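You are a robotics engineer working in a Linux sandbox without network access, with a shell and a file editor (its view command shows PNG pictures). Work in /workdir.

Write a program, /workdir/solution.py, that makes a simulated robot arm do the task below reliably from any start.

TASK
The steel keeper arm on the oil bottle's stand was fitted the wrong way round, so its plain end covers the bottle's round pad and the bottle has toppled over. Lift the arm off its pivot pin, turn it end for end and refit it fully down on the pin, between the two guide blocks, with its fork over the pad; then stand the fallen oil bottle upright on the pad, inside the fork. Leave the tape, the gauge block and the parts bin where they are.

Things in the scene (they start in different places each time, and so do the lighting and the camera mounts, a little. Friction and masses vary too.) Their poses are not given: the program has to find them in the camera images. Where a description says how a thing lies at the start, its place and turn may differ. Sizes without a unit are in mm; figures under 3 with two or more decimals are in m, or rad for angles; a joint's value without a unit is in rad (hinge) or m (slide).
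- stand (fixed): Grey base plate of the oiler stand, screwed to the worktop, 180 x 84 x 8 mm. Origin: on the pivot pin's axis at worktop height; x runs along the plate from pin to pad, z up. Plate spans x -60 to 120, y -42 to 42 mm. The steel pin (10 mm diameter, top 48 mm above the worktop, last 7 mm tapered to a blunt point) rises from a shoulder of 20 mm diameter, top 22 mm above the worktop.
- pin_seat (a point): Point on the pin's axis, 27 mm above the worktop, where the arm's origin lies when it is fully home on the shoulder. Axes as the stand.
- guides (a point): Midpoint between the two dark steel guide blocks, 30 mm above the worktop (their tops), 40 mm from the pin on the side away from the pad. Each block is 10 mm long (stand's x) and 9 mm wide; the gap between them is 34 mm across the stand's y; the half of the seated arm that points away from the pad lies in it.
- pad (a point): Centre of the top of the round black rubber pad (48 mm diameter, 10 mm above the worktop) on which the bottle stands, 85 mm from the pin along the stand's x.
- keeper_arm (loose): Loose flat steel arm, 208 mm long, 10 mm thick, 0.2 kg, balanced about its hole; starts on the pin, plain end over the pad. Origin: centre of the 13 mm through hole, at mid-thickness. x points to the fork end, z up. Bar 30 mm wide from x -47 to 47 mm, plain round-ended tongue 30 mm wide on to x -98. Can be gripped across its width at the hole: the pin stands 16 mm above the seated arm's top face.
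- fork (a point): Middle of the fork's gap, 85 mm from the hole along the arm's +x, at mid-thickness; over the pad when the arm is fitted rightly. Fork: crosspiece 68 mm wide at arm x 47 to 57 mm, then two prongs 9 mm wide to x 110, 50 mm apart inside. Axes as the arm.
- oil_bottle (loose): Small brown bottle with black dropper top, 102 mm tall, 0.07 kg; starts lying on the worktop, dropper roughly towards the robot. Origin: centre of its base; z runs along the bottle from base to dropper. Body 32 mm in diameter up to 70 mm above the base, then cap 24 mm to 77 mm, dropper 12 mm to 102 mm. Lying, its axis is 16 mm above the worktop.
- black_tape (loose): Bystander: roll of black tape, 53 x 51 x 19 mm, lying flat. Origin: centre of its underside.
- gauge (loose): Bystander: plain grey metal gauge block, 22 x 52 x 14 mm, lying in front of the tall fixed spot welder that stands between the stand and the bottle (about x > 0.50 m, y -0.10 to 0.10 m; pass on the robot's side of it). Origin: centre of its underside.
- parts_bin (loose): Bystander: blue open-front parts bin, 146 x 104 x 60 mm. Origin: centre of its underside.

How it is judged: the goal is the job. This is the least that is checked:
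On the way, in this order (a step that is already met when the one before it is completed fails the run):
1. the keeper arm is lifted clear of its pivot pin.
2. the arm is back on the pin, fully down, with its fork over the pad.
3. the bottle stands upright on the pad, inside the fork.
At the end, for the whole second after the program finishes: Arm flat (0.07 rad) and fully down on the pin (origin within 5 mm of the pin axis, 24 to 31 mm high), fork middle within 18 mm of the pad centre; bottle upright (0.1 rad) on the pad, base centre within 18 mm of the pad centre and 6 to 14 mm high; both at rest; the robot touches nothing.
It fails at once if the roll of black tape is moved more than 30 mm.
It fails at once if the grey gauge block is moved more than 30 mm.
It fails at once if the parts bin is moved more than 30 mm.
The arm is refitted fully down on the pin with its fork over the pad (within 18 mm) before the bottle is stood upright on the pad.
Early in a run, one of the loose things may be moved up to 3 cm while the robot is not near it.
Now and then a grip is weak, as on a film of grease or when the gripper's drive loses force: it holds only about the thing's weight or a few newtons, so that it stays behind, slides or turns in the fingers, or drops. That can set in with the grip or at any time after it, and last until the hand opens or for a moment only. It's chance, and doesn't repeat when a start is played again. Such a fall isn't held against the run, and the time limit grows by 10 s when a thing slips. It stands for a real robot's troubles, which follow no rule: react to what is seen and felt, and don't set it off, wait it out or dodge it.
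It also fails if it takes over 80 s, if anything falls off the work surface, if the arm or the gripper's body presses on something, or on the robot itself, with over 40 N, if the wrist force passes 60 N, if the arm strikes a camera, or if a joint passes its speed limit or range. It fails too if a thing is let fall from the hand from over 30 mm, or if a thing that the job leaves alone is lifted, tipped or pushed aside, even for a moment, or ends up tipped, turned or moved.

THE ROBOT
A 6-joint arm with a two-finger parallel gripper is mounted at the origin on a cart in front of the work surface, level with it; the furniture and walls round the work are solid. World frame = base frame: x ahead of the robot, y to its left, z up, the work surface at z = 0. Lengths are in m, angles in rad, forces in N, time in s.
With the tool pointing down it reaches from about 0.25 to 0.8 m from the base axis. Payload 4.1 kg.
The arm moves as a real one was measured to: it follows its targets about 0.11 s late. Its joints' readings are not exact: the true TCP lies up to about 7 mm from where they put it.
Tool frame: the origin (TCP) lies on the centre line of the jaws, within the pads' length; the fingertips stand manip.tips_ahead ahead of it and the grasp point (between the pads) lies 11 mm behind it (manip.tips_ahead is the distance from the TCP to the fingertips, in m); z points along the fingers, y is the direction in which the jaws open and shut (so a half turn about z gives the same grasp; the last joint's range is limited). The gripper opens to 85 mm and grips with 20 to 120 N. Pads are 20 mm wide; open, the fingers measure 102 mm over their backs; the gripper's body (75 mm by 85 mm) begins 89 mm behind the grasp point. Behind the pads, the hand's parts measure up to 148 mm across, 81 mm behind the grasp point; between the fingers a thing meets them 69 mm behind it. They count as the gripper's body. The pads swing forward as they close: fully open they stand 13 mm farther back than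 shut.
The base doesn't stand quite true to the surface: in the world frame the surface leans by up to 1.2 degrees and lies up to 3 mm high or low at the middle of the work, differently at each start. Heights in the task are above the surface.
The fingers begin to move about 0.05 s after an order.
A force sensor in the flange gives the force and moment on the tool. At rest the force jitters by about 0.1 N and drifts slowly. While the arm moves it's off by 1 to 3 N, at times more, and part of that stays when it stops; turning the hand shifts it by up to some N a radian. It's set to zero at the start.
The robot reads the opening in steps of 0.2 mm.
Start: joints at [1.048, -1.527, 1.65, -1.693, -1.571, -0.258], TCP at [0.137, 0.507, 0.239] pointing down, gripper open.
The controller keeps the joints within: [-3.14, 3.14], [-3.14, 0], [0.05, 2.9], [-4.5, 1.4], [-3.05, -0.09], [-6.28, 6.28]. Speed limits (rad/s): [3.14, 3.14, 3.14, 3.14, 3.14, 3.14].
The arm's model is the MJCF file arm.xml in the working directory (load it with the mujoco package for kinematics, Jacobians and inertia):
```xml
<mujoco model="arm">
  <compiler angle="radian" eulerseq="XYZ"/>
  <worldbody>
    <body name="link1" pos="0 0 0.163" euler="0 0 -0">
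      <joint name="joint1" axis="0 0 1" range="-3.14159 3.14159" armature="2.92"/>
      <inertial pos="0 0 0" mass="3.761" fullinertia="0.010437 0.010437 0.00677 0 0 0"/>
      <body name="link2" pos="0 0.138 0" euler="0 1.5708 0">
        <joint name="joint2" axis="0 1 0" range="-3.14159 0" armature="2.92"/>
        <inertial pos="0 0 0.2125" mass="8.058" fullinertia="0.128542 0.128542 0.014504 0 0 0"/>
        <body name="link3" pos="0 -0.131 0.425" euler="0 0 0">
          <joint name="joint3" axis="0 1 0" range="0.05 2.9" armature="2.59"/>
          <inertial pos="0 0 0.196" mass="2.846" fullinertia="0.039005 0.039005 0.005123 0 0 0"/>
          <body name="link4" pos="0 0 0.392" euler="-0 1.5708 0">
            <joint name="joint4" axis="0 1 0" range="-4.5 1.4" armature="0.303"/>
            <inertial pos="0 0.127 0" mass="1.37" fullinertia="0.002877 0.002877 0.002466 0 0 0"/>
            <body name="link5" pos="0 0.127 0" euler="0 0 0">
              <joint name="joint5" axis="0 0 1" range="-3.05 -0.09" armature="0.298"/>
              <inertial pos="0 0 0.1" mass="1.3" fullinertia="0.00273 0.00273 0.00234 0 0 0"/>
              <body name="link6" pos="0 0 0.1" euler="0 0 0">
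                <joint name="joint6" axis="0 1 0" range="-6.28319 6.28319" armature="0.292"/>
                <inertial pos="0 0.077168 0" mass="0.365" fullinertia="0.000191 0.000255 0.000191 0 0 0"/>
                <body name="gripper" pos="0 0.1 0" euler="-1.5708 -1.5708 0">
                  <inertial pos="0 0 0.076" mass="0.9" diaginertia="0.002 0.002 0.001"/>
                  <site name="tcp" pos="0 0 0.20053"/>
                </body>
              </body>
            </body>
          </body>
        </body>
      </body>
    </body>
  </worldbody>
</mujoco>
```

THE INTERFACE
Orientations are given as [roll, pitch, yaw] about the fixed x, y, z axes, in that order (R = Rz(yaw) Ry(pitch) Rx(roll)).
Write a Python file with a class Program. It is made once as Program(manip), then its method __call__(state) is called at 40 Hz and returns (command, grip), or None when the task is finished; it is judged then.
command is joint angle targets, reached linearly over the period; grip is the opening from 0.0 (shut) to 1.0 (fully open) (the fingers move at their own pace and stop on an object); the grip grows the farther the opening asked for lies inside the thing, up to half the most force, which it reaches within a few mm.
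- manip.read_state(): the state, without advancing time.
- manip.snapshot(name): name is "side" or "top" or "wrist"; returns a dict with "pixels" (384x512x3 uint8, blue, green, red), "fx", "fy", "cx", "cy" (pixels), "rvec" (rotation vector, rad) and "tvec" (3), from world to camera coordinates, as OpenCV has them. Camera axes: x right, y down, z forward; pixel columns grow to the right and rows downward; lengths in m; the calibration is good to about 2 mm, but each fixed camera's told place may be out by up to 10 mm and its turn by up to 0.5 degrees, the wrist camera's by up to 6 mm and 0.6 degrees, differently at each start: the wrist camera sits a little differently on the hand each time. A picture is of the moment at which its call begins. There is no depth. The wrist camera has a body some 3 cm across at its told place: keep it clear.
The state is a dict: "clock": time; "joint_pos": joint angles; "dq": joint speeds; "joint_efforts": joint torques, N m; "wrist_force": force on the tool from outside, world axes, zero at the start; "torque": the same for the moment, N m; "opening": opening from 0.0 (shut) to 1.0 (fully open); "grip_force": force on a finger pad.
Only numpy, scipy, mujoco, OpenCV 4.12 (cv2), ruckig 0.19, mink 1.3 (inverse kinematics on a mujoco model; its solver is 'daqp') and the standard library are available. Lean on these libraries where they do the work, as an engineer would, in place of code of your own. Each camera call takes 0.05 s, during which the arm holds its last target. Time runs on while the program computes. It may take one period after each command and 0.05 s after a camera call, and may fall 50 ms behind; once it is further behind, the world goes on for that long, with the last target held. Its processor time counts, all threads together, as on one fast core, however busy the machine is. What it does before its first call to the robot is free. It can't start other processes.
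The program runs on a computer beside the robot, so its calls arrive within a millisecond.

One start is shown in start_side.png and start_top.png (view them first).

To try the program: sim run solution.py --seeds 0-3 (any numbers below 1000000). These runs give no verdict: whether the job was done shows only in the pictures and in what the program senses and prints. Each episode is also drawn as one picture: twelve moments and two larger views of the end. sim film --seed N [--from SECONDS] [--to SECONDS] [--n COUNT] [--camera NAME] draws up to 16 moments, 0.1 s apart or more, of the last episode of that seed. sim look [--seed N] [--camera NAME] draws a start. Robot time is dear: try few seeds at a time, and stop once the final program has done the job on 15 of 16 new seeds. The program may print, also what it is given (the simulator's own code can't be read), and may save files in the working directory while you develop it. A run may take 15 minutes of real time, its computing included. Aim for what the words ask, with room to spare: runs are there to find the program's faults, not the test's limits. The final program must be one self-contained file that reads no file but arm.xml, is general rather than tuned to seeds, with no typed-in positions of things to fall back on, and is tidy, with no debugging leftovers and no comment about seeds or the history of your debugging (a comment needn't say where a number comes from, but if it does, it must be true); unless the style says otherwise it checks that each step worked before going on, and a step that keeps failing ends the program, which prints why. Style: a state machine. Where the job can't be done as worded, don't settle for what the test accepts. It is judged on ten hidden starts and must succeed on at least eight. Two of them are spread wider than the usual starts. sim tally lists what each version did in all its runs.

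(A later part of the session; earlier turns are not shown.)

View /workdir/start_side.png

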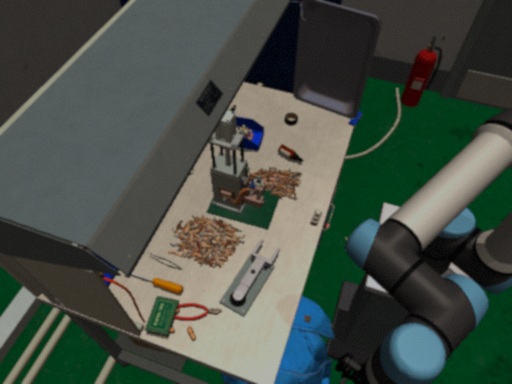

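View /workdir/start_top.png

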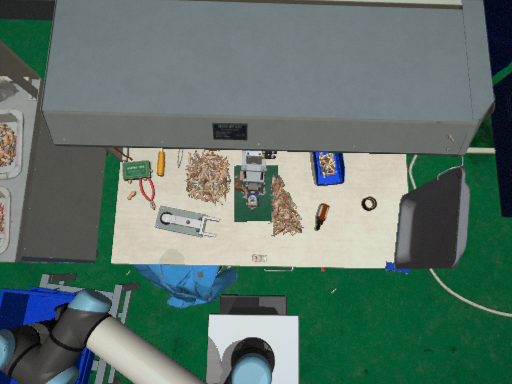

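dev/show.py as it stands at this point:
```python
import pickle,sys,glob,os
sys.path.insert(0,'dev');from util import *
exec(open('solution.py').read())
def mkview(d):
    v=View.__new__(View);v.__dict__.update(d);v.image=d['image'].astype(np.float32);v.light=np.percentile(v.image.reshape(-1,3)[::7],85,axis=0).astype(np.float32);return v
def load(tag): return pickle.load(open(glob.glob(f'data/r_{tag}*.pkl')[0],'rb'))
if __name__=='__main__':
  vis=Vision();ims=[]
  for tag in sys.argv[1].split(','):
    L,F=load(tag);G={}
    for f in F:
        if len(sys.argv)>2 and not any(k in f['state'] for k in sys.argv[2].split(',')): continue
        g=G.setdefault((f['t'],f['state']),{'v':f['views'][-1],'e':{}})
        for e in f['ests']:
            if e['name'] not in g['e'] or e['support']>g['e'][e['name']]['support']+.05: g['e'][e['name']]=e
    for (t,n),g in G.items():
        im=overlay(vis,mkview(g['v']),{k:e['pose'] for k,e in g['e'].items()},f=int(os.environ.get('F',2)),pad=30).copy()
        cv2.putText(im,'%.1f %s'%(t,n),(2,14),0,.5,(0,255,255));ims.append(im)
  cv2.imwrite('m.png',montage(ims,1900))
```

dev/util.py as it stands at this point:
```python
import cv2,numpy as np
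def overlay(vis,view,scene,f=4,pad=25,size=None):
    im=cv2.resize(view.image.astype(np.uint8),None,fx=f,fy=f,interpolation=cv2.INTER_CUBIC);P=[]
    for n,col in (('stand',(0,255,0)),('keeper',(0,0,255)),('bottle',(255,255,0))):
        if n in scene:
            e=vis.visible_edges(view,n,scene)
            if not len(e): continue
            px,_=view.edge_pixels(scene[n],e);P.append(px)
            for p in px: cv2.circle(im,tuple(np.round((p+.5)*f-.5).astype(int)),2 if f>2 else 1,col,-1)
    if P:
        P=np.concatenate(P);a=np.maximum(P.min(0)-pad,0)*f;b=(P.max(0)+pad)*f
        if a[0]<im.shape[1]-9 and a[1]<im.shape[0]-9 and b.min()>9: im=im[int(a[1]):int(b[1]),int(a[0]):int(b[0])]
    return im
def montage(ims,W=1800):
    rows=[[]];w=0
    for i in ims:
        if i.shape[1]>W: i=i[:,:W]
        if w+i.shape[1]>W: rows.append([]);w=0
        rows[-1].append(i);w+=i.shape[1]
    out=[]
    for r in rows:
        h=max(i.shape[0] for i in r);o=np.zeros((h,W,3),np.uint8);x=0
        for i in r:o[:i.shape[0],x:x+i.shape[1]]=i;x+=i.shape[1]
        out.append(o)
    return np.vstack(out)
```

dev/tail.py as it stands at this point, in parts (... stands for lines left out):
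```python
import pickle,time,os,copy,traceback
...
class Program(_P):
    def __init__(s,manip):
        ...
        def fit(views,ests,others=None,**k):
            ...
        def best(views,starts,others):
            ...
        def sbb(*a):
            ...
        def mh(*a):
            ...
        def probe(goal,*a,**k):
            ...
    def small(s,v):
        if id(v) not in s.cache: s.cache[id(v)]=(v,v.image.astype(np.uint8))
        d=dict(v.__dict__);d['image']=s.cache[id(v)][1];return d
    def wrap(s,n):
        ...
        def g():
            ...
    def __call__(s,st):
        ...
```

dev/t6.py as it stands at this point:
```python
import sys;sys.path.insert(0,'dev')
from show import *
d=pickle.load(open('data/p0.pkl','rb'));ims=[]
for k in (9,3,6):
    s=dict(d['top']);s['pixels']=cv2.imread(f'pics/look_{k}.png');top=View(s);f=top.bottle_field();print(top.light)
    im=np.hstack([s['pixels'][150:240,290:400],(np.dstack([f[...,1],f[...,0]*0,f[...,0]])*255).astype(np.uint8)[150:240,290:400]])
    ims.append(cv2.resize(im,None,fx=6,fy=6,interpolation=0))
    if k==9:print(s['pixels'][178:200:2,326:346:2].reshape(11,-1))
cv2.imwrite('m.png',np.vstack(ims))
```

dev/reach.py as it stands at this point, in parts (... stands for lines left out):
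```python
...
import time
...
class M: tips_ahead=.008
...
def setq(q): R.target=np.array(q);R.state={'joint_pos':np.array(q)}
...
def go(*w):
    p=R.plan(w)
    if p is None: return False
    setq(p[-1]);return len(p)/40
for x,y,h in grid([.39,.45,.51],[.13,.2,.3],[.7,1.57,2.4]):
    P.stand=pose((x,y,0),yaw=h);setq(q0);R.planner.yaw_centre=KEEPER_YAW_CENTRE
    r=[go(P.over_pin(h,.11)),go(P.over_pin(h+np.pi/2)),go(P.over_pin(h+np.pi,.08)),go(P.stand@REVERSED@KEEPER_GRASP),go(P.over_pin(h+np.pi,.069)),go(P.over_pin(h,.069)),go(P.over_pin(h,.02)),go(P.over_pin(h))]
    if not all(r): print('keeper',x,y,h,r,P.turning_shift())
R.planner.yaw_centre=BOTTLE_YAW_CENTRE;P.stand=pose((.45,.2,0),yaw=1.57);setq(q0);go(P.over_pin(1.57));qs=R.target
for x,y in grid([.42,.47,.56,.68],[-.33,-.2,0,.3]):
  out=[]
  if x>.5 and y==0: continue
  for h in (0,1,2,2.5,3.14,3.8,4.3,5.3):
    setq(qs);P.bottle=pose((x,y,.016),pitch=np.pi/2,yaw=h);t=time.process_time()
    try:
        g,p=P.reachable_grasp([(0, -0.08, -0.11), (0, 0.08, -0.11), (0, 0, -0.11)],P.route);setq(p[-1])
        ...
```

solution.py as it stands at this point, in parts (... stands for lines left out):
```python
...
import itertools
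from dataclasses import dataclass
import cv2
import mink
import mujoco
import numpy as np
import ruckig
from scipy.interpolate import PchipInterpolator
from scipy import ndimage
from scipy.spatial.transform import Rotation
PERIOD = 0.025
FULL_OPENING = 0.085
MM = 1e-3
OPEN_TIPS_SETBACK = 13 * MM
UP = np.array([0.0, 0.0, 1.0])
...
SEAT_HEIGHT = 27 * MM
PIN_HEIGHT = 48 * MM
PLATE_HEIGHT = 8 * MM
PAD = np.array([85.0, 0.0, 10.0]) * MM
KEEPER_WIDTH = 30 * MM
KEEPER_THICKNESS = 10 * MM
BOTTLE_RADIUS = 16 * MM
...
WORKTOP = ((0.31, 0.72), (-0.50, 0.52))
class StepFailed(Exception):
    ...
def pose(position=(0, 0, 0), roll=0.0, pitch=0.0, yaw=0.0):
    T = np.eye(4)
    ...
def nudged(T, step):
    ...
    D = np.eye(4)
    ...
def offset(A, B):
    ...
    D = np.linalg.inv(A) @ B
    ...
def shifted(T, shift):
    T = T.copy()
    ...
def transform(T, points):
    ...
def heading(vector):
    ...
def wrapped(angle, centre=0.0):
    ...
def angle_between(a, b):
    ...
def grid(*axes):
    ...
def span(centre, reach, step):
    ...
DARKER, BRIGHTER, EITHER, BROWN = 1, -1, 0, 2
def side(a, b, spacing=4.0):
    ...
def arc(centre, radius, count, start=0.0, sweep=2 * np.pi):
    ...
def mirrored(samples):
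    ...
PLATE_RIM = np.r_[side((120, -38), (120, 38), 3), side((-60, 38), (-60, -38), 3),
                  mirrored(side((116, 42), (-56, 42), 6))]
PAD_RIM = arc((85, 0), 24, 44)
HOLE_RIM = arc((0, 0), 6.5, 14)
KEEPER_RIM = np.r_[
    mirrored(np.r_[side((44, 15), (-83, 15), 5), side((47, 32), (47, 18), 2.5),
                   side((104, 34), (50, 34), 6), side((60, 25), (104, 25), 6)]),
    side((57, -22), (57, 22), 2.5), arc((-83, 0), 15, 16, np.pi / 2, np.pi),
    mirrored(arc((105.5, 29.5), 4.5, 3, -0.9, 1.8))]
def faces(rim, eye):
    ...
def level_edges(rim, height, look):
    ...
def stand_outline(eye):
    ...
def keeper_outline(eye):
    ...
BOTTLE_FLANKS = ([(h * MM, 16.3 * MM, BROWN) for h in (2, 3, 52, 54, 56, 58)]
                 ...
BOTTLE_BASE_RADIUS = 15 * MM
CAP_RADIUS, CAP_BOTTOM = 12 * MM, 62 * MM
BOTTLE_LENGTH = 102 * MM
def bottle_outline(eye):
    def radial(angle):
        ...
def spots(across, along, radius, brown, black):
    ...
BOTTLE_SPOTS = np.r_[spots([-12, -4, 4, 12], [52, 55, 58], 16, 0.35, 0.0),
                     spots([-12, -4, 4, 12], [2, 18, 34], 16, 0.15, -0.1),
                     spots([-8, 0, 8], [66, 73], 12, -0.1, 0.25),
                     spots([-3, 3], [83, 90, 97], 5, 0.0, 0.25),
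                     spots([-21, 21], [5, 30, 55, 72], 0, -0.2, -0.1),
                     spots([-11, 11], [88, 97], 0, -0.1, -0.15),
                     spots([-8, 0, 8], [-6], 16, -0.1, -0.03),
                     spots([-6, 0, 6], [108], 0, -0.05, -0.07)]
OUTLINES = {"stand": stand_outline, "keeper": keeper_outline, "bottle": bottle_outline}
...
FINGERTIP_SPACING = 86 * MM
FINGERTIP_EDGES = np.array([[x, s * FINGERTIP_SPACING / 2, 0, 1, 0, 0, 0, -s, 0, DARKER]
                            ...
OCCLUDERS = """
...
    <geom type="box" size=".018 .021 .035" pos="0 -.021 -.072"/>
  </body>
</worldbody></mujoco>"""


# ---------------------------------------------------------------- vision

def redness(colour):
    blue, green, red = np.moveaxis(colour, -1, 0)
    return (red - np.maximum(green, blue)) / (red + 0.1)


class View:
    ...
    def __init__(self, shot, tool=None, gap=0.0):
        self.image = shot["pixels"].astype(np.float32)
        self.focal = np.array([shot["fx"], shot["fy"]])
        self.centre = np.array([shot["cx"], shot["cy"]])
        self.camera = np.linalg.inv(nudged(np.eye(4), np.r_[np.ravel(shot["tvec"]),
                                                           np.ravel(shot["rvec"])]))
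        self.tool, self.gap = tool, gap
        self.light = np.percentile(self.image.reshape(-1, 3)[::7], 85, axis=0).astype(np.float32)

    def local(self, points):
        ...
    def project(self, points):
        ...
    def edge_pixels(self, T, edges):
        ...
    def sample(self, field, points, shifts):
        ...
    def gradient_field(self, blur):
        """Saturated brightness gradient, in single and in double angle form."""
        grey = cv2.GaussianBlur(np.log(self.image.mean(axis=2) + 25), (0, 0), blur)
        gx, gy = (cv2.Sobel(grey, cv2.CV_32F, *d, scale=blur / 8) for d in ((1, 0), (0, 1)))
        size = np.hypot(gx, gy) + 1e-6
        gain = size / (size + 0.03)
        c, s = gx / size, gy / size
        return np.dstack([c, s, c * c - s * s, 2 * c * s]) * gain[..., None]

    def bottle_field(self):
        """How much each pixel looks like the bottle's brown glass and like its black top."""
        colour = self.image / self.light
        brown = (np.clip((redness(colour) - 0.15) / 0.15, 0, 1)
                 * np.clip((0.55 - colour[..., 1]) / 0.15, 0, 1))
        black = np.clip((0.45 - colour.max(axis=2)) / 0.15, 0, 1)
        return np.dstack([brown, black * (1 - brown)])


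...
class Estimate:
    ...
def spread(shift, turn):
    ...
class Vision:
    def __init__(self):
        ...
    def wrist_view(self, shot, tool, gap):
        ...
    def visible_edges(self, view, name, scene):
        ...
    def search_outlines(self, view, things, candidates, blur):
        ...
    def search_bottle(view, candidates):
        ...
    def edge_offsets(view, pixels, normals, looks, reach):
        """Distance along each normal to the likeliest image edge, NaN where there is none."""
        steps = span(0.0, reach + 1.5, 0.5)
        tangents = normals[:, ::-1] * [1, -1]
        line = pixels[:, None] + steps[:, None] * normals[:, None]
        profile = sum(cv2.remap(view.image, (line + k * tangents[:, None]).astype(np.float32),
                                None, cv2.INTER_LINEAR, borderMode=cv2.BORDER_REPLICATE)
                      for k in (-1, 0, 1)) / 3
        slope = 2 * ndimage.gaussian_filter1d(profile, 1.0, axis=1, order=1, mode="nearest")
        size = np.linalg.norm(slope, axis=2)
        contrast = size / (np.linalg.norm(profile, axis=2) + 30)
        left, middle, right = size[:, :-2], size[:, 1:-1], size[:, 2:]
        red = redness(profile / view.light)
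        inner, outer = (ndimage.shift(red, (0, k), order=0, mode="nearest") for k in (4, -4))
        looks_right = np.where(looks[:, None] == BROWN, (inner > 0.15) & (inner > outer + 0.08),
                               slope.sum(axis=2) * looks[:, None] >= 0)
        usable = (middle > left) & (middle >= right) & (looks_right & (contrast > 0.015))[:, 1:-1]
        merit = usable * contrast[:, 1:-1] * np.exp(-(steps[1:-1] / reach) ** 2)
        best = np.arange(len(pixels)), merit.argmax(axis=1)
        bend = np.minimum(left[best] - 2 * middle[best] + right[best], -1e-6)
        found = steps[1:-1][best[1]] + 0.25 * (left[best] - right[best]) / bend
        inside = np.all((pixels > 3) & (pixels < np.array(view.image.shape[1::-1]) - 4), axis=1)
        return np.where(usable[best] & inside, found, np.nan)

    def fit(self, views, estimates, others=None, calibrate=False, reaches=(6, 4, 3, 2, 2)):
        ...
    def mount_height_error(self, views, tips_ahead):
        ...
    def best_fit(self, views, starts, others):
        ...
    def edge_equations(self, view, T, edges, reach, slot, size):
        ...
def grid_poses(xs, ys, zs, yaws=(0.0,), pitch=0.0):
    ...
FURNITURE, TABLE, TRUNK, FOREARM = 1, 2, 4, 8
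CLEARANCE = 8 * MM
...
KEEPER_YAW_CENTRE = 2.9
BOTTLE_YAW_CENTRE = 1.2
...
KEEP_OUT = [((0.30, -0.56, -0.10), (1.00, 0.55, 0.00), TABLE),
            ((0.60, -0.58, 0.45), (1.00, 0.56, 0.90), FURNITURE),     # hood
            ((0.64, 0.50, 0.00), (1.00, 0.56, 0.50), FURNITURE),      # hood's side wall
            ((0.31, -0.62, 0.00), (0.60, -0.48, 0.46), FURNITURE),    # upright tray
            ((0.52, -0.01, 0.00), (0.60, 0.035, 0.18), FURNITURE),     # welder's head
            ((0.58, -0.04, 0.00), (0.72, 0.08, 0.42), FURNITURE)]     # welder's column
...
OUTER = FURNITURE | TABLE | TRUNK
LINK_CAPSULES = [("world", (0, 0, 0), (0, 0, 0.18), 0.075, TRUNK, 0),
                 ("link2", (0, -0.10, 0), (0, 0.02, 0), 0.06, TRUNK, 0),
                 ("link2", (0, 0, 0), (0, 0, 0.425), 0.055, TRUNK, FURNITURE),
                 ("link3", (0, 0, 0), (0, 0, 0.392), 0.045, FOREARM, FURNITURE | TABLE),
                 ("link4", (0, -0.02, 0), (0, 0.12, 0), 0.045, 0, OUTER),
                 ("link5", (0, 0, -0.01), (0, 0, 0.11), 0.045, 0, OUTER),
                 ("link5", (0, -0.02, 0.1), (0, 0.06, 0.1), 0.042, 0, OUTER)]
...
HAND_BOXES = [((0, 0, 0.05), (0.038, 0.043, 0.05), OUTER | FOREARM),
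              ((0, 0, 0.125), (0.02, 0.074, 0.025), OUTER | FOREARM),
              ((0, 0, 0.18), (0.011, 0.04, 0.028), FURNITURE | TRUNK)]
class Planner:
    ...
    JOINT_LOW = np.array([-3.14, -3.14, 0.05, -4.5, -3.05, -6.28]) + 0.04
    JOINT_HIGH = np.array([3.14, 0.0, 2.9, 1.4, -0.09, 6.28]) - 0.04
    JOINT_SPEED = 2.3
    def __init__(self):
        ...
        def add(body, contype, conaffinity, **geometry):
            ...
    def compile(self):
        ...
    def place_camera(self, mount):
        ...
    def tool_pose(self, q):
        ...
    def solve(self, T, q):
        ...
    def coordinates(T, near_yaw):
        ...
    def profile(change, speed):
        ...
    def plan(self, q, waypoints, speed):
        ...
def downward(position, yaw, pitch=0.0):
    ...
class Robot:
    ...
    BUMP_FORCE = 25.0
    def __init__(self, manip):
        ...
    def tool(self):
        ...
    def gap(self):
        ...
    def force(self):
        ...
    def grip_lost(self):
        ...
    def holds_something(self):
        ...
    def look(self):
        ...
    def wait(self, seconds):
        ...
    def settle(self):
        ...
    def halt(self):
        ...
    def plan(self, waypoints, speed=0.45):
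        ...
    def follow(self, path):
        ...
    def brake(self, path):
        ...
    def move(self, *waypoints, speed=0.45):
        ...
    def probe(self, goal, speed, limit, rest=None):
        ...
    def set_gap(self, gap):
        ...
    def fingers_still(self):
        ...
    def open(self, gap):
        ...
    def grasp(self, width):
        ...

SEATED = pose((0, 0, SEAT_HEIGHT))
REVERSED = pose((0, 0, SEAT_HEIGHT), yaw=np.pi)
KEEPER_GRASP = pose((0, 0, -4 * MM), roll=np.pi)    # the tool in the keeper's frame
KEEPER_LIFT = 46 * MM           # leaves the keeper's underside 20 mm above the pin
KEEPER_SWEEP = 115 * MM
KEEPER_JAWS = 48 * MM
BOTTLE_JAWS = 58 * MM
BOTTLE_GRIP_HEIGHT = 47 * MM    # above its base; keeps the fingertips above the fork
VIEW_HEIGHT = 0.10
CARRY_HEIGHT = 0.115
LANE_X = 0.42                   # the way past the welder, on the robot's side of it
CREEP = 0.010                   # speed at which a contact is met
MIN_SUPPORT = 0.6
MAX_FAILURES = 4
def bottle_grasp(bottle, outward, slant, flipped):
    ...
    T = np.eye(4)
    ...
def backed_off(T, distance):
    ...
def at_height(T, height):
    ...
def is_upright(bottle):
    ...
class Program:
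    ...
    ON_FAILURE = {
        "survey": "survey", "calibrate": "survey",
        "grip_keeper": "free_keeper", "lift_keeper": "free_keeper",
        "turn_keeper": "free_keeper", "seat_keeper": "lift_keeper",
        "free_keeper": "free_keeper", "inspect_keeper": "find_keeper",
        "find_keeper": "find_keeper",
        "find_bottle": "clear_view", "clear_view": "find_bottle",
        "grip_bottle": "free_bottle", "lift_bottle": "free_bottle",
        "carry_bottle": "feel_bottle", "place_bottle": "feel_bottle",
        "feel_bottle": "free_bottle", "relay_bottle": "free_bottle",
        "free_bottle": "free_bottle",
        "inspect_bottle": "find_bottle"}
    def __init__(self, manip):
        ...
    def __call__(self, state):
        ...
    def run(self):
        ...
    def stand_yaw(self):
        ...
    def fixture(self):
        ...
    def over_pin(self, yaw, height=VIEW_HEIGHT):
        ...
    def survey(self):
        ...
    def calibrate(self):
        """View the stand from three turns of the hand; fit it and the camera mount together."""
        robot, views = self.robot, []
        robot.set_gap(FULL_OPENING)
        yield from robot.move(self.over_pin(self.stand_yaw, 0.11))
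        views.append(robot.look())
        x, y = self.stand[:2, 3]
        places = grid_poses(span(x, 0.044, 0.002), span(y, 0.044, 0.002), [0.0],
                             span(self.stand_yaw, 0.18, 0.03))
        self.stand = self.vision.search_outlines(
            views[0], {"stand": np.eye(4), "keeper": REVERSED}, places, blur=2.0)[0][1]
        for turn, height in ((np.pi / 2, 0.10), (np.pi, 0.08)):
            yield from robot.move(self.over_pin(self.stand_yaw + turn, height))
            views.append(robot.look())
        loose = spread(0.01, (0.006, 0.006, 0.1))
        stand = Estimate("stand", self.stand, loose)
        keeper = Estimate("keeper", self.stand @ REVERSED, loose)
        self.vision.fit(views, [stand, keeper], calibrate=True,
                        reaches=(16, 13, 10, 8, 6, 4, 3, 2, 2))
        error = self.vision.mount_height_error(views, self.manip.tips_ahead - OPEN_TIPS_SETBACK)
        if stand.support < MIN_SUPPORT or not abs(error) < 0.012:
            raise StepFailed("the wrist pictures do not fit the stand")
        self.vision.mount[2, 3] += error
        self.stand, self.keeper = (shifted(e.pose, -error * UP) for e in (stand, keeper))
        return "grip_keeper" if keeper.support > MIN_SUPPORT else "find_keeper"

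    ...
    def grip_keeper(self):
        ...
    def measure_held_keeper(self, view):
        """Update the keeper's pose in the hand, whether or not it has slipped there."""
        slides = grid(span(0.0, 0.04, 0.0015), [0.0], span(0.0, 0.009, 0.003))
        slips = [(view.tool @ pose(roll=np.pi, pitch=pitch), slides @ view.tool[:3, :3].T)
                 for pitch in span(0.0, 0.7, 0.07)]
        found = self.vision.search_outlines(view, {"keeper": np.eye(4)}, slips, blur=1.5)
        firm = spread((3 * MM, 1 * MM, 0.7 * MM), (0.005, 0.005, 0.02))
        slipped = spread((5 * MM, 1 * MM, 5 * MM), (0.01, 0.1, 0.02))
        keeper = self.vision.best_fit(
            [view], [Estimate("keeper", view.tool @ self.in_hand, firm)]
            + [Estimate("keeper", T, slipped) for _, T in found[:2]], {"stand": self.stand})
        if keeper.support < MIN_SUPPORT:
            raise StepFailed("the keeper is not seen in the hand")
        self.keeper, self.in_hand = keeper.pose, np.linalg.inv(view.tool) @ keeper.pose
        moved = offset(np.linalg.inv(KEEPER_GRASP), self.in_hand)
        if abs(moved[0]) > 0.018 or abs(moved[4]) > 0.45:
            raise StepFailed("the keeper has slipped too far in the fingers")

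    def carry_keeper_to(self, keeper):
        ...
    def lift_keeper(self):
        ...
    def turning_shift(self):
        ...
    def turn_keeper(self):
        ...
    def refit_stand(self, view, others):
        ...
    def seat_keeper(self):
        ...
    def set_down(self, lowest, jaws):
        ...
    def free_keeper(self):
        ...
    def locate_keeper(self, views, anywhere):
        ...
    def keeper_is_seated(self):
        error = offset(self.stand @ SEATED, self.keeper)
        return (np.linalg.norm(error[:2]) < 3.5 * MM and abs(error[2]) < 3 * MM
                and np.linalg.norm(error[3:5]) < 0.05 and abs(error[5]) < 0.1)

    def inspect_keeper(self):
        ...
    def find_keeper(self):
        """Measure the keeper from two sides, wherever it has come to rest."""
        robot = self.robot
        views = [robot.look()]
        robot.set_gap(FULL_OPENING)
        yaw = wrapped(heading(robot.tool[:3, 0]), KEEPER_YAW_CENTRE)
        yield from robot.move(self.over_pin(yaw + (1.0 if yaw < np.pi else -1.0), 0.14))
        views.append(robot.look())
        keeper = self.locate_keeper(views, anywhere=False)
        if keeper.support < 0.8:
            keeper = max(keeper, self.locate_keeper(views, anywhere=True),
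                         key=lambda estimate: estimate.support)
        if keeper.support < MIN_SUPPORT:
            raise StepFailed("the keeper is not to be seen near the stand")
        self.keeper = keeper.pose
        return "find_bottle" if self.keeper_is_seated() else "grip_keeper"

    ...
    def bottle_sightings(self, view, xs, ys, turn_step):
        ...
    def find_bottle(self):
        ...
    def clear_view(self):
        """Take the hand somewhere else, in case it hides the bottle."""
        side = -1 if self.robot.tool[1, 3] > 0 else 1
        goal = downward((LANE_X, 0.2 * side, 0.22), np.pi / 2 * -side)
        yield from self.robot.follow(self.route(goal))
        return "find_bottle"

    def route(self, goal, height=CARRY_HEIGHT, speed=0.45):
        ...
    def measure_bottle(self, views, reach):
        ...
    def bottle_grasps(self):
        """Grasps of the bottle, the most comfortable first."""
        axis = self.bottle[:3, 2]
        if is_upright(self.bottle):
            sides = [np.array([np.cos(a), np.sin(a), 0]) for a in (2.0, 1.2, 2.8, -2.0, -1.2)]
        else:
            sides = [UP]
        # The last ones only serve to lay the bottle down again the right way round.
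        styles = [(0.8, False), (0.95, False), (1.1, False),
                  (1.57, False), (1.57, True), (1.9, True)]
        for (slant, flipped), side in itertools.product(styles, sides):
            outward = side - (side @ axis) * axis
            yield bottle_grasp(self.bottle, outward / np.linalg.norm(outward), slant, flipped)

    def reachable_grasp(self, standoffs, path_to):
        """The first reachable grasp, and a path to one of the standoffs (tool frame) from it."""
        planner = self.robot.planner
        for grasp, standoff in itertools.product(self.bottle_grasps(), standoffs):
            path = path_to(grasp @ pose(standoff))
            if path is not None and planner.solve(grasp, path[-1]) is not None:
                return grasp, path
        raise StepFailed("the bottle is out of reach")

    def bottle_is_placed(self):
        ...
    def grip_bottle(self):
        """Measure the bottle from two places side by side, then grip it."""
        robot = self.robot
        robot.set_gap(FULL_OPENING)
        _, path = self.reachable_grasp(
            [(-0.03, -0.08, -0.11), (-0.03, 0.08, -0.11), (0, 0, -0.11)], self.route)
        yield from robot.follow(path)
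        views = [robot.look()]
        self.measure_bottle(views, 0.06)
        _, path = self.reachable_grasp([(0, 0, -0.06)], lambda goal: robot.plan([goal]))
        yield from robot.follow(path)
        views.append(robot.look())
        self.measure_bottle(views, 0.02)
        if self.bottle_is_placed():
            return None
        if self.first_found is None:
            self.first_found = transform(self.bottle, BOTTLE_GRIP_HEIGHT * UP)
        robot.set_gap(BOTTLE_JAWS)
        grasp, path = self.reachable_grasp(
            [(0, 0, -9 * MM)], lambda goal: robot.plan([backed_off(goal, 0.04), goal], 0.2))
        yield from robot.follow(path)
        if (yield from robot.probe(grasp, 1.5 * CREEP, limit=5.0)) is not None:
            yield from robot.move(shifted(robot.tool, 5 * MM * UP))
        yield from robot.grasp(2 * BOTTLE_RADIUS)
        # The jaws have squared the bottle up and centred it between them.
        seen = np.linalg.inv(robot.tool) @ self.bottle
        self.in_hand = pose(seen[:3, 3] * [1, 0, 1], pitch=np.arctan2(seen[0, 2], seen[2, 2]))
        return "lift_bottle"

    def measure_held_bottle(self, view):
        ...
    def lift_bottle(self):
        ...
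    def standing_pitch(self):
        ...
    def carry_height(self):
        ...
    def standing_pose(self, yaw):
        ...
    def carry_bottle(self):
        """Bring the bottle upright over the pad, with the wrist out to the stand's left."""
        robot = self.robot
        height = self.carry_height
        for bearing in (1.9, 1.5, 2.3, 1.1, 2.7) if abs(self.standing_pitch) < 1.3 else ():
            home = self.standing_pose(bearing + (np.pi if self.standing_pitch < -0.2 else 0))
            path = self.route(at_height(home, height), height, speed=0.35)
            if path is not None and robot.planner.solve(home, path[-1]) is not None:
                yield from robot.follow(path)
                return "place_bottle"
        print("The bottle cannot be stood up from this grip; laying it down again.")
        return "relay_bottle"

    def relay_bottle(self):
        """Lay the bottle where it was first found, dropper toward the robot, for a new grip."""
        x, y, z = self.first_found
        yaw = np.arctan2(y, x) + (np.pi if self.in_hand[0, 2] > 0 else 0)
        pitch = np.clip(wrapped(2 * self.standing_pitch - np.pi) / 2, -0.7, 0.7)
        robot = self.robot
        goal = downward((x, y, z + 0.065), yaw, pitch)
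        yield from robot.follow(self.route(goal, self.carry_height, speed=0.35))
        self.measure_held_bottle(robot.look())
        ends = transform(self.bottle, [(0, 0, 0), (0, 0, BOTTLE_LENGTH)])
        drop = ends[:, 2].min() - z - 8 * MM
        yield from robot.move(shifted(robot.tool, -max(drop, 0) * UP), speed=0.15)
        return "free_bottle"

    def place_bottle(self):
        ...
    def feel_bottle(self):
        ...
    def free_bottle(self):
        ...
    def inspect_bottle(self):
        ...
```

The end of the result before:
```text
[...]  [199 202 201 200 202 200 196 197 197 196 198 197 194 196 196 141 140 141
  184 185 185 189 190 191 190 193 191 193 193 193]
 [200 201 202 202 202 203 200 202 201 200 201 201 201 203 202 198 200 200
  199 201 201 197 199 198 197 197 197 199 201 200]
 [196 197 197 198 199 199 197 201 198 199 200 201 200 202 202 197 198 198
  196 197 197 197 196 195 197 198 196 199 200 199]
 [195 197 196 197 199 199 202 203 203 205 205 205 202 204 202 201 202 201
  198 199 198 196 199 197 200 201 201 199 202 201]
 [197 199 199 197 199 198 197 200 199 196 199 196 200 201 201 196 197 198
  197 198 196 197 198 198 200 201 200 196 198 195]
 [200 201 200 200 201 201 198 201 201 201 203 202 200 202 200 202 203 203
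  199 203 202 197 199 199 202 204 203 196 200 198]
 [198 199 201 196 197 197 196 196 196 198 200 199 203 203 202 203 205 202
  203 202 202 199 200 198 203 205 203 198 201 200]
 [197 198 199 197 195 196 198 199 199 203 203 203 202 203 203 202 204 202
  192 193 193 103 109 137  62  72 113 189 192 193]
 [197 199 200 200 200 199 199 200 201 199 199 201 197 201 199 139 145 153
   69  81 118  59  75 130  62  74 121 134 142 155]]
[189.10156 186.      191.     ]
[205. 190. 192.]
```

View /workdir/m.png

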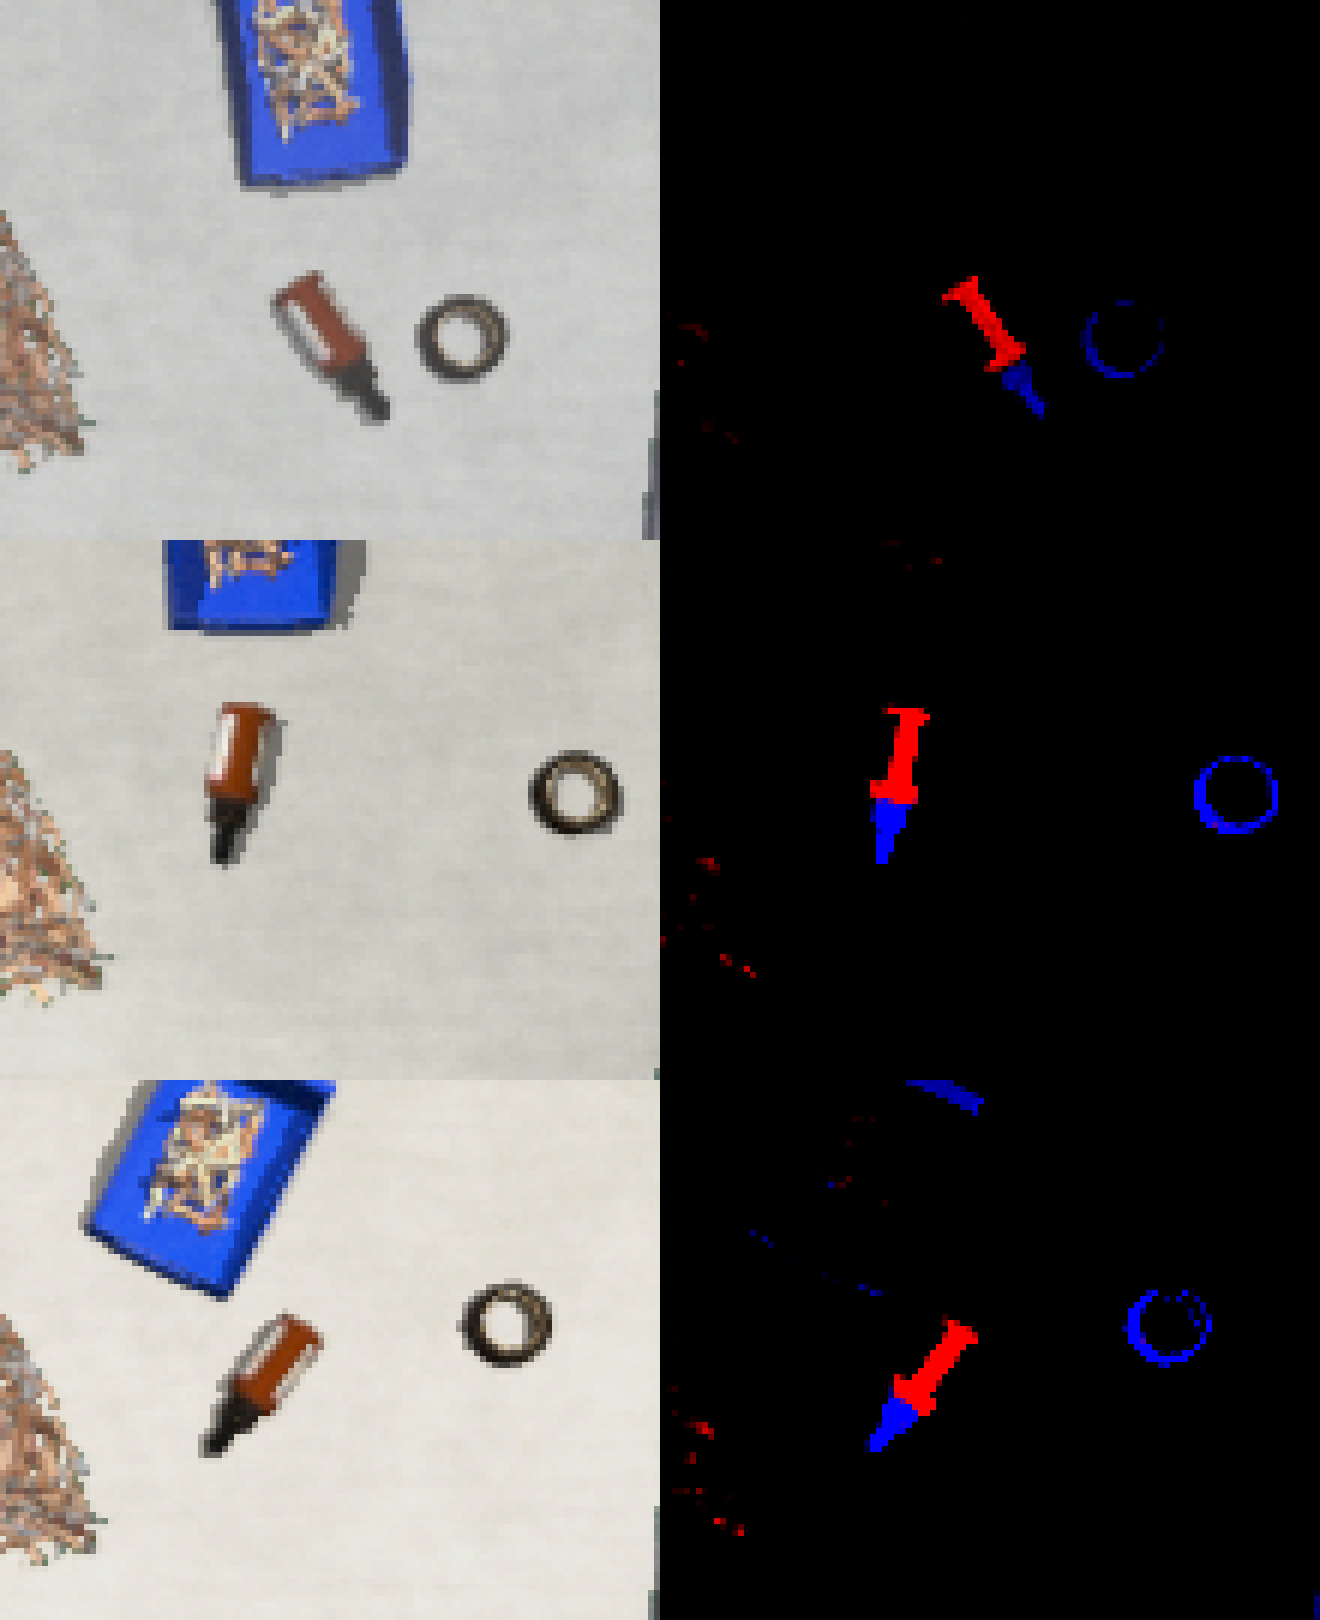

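```bash
cd /workdir; python - <<'E'
s=open('solution.py').read()
def rep(a,b):
    global s
    assert s.count(a)==1,(a,s.count(a)); s=s.replace(a,b)
rep('''        self.image = shot["pixels"].astype(np.float32)
''','''        self.image = levelled(shot["pixels"])
''')
rep('''        self.light = np.percentile(self.image.reshape(-1, 3)[::7], 85, axis=0).astype(np.float32)
''','')
rep('''def redness(colour):''','''def levelled(pixels):
    """The picture scaled so that its blackest parts are 0 and the lit worktop is a grey of 1."""
    colours = pixels.reshape(-1, 3)[::7]
    black = np.percentile(colours.mean(axis=1), 1)
    whiteness = colours.min(axis=1)
    white = np.median(colours[whiteness >= np.percentile(whiteness, 85)], axis=0)
    return np.maximum((pixels - black) / (white - black), 0).astype(np.float32)


def redness(colour):''')
rep("self.image.mean(axis=2) + 25","self.image.mean(axis=2) + 0.17")
rep('''        colour = self.image / self.light
        brown = (np.clip((redness(colour) - 0.15) / 0.15, 0, 1)
                 * np.clip((0.55 - colour[..., 1]) / 0.15, 0, 1))
        black = np.clip((0.45 - colour.max(axis=2)) / 0.15, 0, 1)
''','''        brown = (np.clip((redness(self.image) - 0.17) / 0.15, 0, 1)
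                 * np.clip((0.5 - self.image[..., 1]) / 0.15, 0, 1))
        black = np.clip((0.38 - self.image.max(axis=2)) / 0.15, 0, 1)
''')
rep("axis=2) + 30)","axis=2) + 0.22)")
rep("redness(profile / view.light)","redness(profile)")
rep("BOTTLE_JAWS = 58 * MM","BOTTLE_JAWS = 44 * MM")
rep('''        robot.set_gap(FULL_OPENING)
        _, path = self.reachable_grasp(
            [(-0.03, -0.08, -0.11), (-0.03, 0.08, -0.11), (0, 0, -0.11)], self.route)''','''        robot.set_gap(BOTTLE_JAWS)
        _, path = self.reachable_grasp(
            [(-0.02, -0.08, -0.11), (-0.02, 0.08, -0.11), (0, 0, -0.09)], self.route)''')
rep('''        robot.set_gap(BOTTLE_JAWS)
        grasp, path''','''        grasp, path''')
rep("(1.1, False),\n","(1.1, False), (1.25, False),\n")
rep("abs(self.standing_pitch) < 1.3","abs(self.standing_pitch) < 1.4")
rep("np.arctan2(y, x) + (np.pi","np.arctan2(y, x) / 2 + (np.pi")
rep("downward((LANE_X, 0.2 * side, 0.22), np.pi / 2 * -side)","downward((LANE_X, 0.25 * side, 0.2), 0.0)")
rep("abs(error[2]) < 3 * MM\n","-6 * MM < error[2] < 3 * MM\n")
rep('''        if keeper.support < MIN_SUPPORT:
            raise StepFailed("the keeper is not seen in the hand")''','''        if keeper.support < 0.5:
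            raise StepFailed("the keeper is not seen in the hand")''')
open('solution.py','w').write(s)
s=open('dev/show.py').read()
s=s.replace("v.image=d['image'].astype(np.float32);","v.image=levelled(d['image']);")
open('dev/show.py','w').write(s)
s=open('dev/util.py').read().replace("view.image.astype(np.uint8)","(view.image*200).clip(0,255).astype(np.uint8)");open('dev/util.py','w').write(s)
s=open('dev/tail.py').read().replace("v.image.astype(np.uint8)","(v.image*200).clip(0,255).astype(np.uint8)");open('dev/tail.py','w').write(s)
E
for s in $(seq 100 139); do sim look --seed $s --camera top; done | awk '{print $2}' > data/looks.txt
cat > dev/t7.py <<'E'
import sys;sys.path.insert(0,'dev')
from show import *
np.set_printoptions(precision=3,suppress=True,linewidth=170)
d=pickle.load(open('data/p0.pkl','rb'))
class M: tips_ahead=.008
P=Program(M());xs,ys=(np.arange(*l,.005) for l in WORKTOP);ims=[]
for p in ['pics/look_9.png']+open('data/looks.txt').read().split():
    s=dict(d['top']);s['pixels']=cv2.imread(p);top=View(s)
    r=P.bottle_sightings(top,xs,ys,.2);r2=P.bottle_sightings(top,xs,ys[ys>-.15],.2)
    k=P.vision.search_outlines(top,{"stand": np.eye(4), "keeper": REVERSED},grid_poses(xs,ys[ys>0],[0.],np.arange(0,6.28,.1)),1.)
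    S=k[0][1];riv=[a for a,T in k if np.linalg.norm(offset(S,T)[3:])>.4][0]
    print('%.2f fp %.2f'%(r[0][0],r2[0][0]),r[0][1][:2,3],'%.2f'%wrapped(heading(r[0][1][:3,2]),3),'| %.2f fp %.2f'%(k[0][0],riv),S[:2,3],'%.2f'%heading(S[:3,0]))
    im=s['pixels'].copy()
    for T,a in((S,(.085,0,0)),(r[0][1],(0,0,.1))):
        q=top.project(transform(T,[(0,0,0),a])).round().astype(int);cv2.line(im,tuple(q[0]),tuple(q[1]),(0,255,0))
    ims.append(im[130:280,120:420])
cv2.imwrite('m.png',montage(ims,1800))
E
python dev/t7.py
cat > dev/t8.py <<'E'
import sys;sys.path.insert(0,'dev')
from show import *
np.set_printoptions(precision=2,suppress=True,linewidth=170)
vis=Vision();vis.mount=np.eye(4);R={}
for p in sorted(glob.glob('data/r_*')):
    L,F=pickle.load(open(p,'rb'));f=F[0];V=[mkview(v) for v in f['views']];vis.mount=np.linalg.inv(V[0].tool)@V[0].camera
    E=[Estimate(e['name'],e['pose'],e['spread']) for e in f['ests']];vis.fit(V,E,calibrate=True);sc={e.name:e.pose for e in E}
    print([round(float(e.support),2) for e in E],offset(E[0].pose@REVERSED,E[1].pose)[:3]*1e3)
    for n in sc:
      for v in V:
        ed=vis.visible_edges(v,n,sc);px,nn=v.edge_pixels(sc[n],ed);o=vis.edge_offsets(v,px,nn,ed[:,9],3)*v.local(sc[n][:3,3])[2]/270*1e3
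        for e,x in zip(ed,o):
            if n=='stand':k='pad' if np.hypot(e[0]-.085,e[1])<.025 else 'plate_y' if abs(e[7])>.5 else 'plate_x%d'%np.sign(e[0])
            else:k='hole' if np.hypot(*e[:2])<.007 else 'tongue' if e[0]<-.083 else 'tip' if e[0]>.105 else 'x%.0f'%(e[0]*1e3) if abs(e[6])>.5 else 'y%.0f'%abs(e[1]*1e3)
            R.setdefault(k,[]).append(x)
for k,v in R.items():print(k,len(v),'%.2f %.2f'%(np.nanmedian(v),np.isnan(v).mean()))
E
python dev/t8.py; sed -i 's/(0, -0.08, -0.11), (0, 0.08, -0.11), (0, 0, -0.11)/(-.02, -0.08, -0.11), (-.02, 0.08, -0.11), (0, 0, -0.09)/; s/(0,1,2,2.5,3.14,3.8,4.3,5.3)/(1.8,2.2,2.7,3.14,3.5,3.8,4.1)/; s/grid(\[.42,.47,.56,.68\],\[-.33,-.2,0,.3\])/grid([.44,.5,.56,.62,.7],[-.37,-.31,-.22])/' dev/reach.py; python dev/reach.py | grep -v laying
```

View /workdir/m.png

```text
0.59 fp 0.40 [ 0.535 -0.29 ] 3.60 | 0.55 fp 0.33 [0.44 0.19] 1.40
0.59 fp 0.40 [ 0.545 -0.255] 2.80 | 0.52 fp 0.33 [0.44  0.215] 1.10
0.76 fp 0.44 [ 0.555 -0.18 ] 3.60 | 0.55 fp 0.32 [0.43  0.225] 1.60
0.76 fp 0.38 [ 0.535 -0.26 ] 2.80 | 0.57 fp 0.38 [0.44 0.21] 1.40
0.81 fp 0.43 [ 0.55  -0.325] 3.00 | 0.57 fp 0.36 [0.385 0.285] 1.90
0.85 fp 0.41 [ 0.545 -0.365] 3.00 | 0.56 fp 0.35 [0.46 0.19] 1.20
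0.82 fp 0.42 [ 0.515 -0.27 ] 3.40 | 0.55 fp 0.30 [0.48 0.24] 1.60
0.79 fp 0.37 [ 0.405 -0.245] 2.80 | 0.55 fp 0.31 [0.435 0.205] 1.50
0.78 fp 0.42 [ 0.51  -0.365] 2.60 | 0.55 fp 0.32 [0.46 0.2 ] 1.80
0.81 fp 0.47 [ 0.625 -0.185] 3.20 | 0.53 fp 0.35 [0.415 0.155] 1.40
0.77 fp 0.42 [ 0.44  -0.315] 3.00 | 0.55 fp 0.32 [0.4   0.135] 1.30
0.78 fp 0.42 [ 0.57  -0.335] 2.60 | 0.54 fp 0.33 [0.485 0.22 ] 1.50
0.85 fp 0.41 [ 0.42 -0.44] 3.00 | 0.56 fp 0.37 [0.415 0.26 ] 1.80
0.78 fp 0.42 [ 0.545 -0.21 ] 3.80 | 0.58 fp 0.39 [0.42 0.23] 1.00
0.82 fp 0.40 [ 0.44 -0.21] 3.20 | 0.58 fp 0.32 [0.435 0.21 ] 1.60
0.89 fp 0.42 [ 0.53  -0.425] 2.40 | 0.56 fp 0.31 [0.485 0.18 ] 1.80
0.80 fp 0.42 [ 0.41 -0.26] 2.60 | 0.56 fp 0.32 [0.47  0.215] 1.90
0.63 fp 0.40 [ 0.53  -0.265] 2.60 | 0.60 fp 0.35 [0.425 0.22 ] 2.00
0.87 fp 0.45 [ 0.55  -0.335] 2.40 | 0.56 fp 0.33 [0.5  0.17] 1.40
0.73 fp 0.42 [ 0.535 -0.28 ] 3.40 | 0.49 fp 0.30 [0.49 0.26] 1.20
0.82 fp 0.38 [ 0.54  -0.325] 3.20 | 0.59 fp 0.35 [0.415 0.205] 1.20
0.89 fp 0.42 [ 0.52 -0.33] 2.60 | 0.54 fp 0.32 [0.41 0.17] 1.70
0.71 fp 0.42 [ 0.56  -0.345] 3.60 | 0.57 fp 0.39 [0.43  0.215] 1.60
0.62 fp 0.68 [ 0.645 -0.15 ] 3.20 | 0.46 fp 0.29 [0.49 0.2 ] 1.20
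0.83 fp 0.42 [ 0.51  -0.255] 2.40 | 0.54 fp 0.31 [0.495 0.18 ] 1.20
0.86 fp 0.41 [ 0.575 -0.315] 3.00 | 0.52 fp 0.32 [0.46 0.22] 1.80
0.75 fp 0.43 [ 0.42 -0.31] 2.80 | 0.59 fp 0.33 [0.435 0.185] 1.20
0.78 fp 0.42 [ 0.465 -0.275] 3.00 | 0.61 fp 0.32 [0.415 0.26 ] 2.10
0.77 fp 0.44 [ 0.53  -0.405] 2.80 | 0.58 fp 0.35 [0.435 0.27 ] 2.00
0.80 fp 0.44 [ 0.475 -0.32 ] 2.80 | 0.53 fp 0.33 [0.37 0.31] 1.50
0.88 fp 0.40 [ 0.43 -0.3 ] 3.60 | 0.52 fp 0.32 [0.42 0.17] 1.90
0.84 fp 0.42 [ 0.505 -0.31 ] 3.40 | 0.53 fp 0.36 [0.4 0.3] 1.50
0.77 fp 0.39 [ 0.555 -0.275] 3.00 | 0.54 fp 0.34 [0.465 0.2  ] 1.10
0.73 fp 0.40 [ 0.47 -0.31] 3.20 | 0.52 fp 0.33 [0.445 0.24 ] 2.00
0.72 fp 0.41 [ 0.44 -0.25] 3.00 | 0.48 fp 0.31 [0.455 0.15 ] 1.70
0.81 fp 0.37 [ 0.41  -0.315] 3.00 | 0.54 fp 0.34 [0.38 0.17] 1.90
0.77 fp 0.42 [ 0.46  -0.285] 2.40 | 0.53 fp 0.37 [0.485 0.19 ] 2.00
0.48 fp 0.43 [ 0.465 -0.22 ] 2.80 | 0.54 fp 0.36 [0.46 0.22] 1.40
0.78 fp 0.45 [ 0.4  -0.38] 3.20 | 0.58 fp 0.33 [0.495 0.19 ] 1.70
0.68 fp 0.39 [ 0.39  -0.325] 2.40 | 0.55 fp 0.36 [0.46  0.245] 2.00
0.73 fp 0.41 [ 0.54 -0.27] 2.40 | 0.61 fp 0.40 [0.43 0.21] 1.10
[0.96, 0.96] [0.19 0.16 1.37]
[0.98, 0.9] [ 0.02 -0.19  0.4 ]
[0.98, 0.89] [ 0.02 -0.93  1.45]
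[0.94, 0.87] [-0.37  0.27  0.74]
[0.97, 0.92] [ 0.24 -0.22  1.2 ]
[0.97, 0.87] [-0.11  0.22  1.18]
[0.97, 0.92] [ 0.23 -0.35  0.62]
plate_x1 332 0.05 0.00
plate_x-1 148 0.06 0.00
plate_y 1144 0.01 0.00
pad 571 -0.33 0.02
y15 1016 0.03 0.00
x47 252 -0.33 0.00
y34 319 -0.02 0.02
y25 248 -0.43 0.02
x57 344 -0.14 0.01
tongue 312 -0.09 0.00
tip 103 -0.95 0.08
hole 216 0.27 0.00
keeper 0.51 0.13 2.4 [1.8, 1.325, False, False, False, 1.325, 0.6, 0.725] [-0.01  0.03  0.  ]
0.44 -0.37 ['0.80/3.3s/0.0', '0.80/3.2s/0.0', '0.80/3.1s/0.1', '0.80/3.1s/0.0', '1.57/0.0s/0.3', '1.57/0.0s/0.3', '1.57/0.0s/0.3']
0.44 -0.31 ['0.80/3.3s/0.1', '0.80/3.3s/0.0', '0.80/3.0s/0.1', '0.80/3.0s/0.0', '0.80/3.0s/0.0', '1.25/3.2s/0.1', '1.57/0.0s/0.3']
0.44 -0.22 ['0.80/3.3s/0.1', '0.80/3.5s/0.0', '0.95/3.0s/0.1', '0.80/2.9s/0.1', '0.80/2.8s/0.0', '0.80/2.8s/0.0', '1.10/2.9s/0.1']
0.5 -0.37 ['0.80/3.3s/0.0', '0.80/3.1s/0.1', '0.80/3.1s/0.0', '0.80/3.1s/0.0', '1.57/0.0s/0.3', '1.57/0.0s/0.3', '1.57/0.0s/0.3']
0.5 -0.31 ['0.80/3.3s/0.1', '0.80/3.4s/0.0', '0.80/3.1s/0.0', '0.80/3.0s/0.0', '0.80/3.0s/0.0', '1.25/3.2s/0.2', '1.57/0.0s/0.3']
0.5 -0.22 ['0.80/3.3s/0.1', '0.80/3.5s/0.1', '0.80/3.3s/0.1', '0.80/2.9s/0.1', '0.80/2.8s/0.0', '0.80/2.8s/0.0', '1.10/2.9s/0.1']
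0.56 -0.37 ['0.80/3.3s/0.1', '0.80/3.2s/0.0', '0.80/3.1s/0.0', '0.80/3.1s/0.0', '1.57/0.0s/0.3', '1.57/0.0s/0.3', '-1.90/0.0s/0.5']
0.56 -0.31 ['0.80/3.3s/0.1', '0.80/3.2s/0.0', '0.80/3.2s/0.0', '0.80/3.0s/0.0', '0.80/3.0s/0.0', '1.25/3.2s/0.2', '1.57/0.0s/0.3']
0.56 -0.22 ['1.25/3.4s/0.2', '0.80/3.5s/0.1', '0.80/3.5s/0.0', '0.80/2.9s/0.0', '0.80/2.8s/0.0', '0.80/2.9s/0.0', '1.10/3.0s/0.2']
0.62 -0.37 ['0.95/3.4s/0.1', '0.80/3.3s/0.0', '0.80/3.2s/0.0', '0.80/3.2s/0.0', '1.57/0.0s/0.3', '--t of reach--', '--t of reach--']
0.62 -0.31 ['1.10/3.4s/0.2', '0.80/3.2s/0.1', '0.80/3.1s/0.0', '0.80/3.1s/0.0', '0.80/3.1s/0.0', '1.25/3.4s/0.3', '1.57/0.0s/0.3']
0.62 -0.22 ['-1.90/0.0s/0.3', '0.95/3.2s/0.1', '0.80/3.4s/0.1', '0.80/3.0s/0.0', '0.80/2.9s/0.0', '0.80/3.0s/0.0', '1.10/3.1s/0.2']
0.7 -0.37 ['1.10/0.0s/0.2', '0.80/3.4s/0.1', '0.80/3.4s/0.0', '0.80/3.4s/0.0', '--t of reach--', '--t of reach--', '--t of reach--']
0.7 -0.31 ['--t of reach--', '0.80/3.4s/0.1', '0.80/3.3s/0.0', '0.80/3.2s/0.0', '0.80/3.3s/0.0', '--t of reach--', '--t of reach--']
0.7 -0.22 ['--t of reach--', '--t of reach--', '0.80/3.2s/0.1', '0.80/3.1s/0.0', '0.80/3.1s/0.0', '0.80/3.1s/0.0', '1.10/0.0s/0.2']
```

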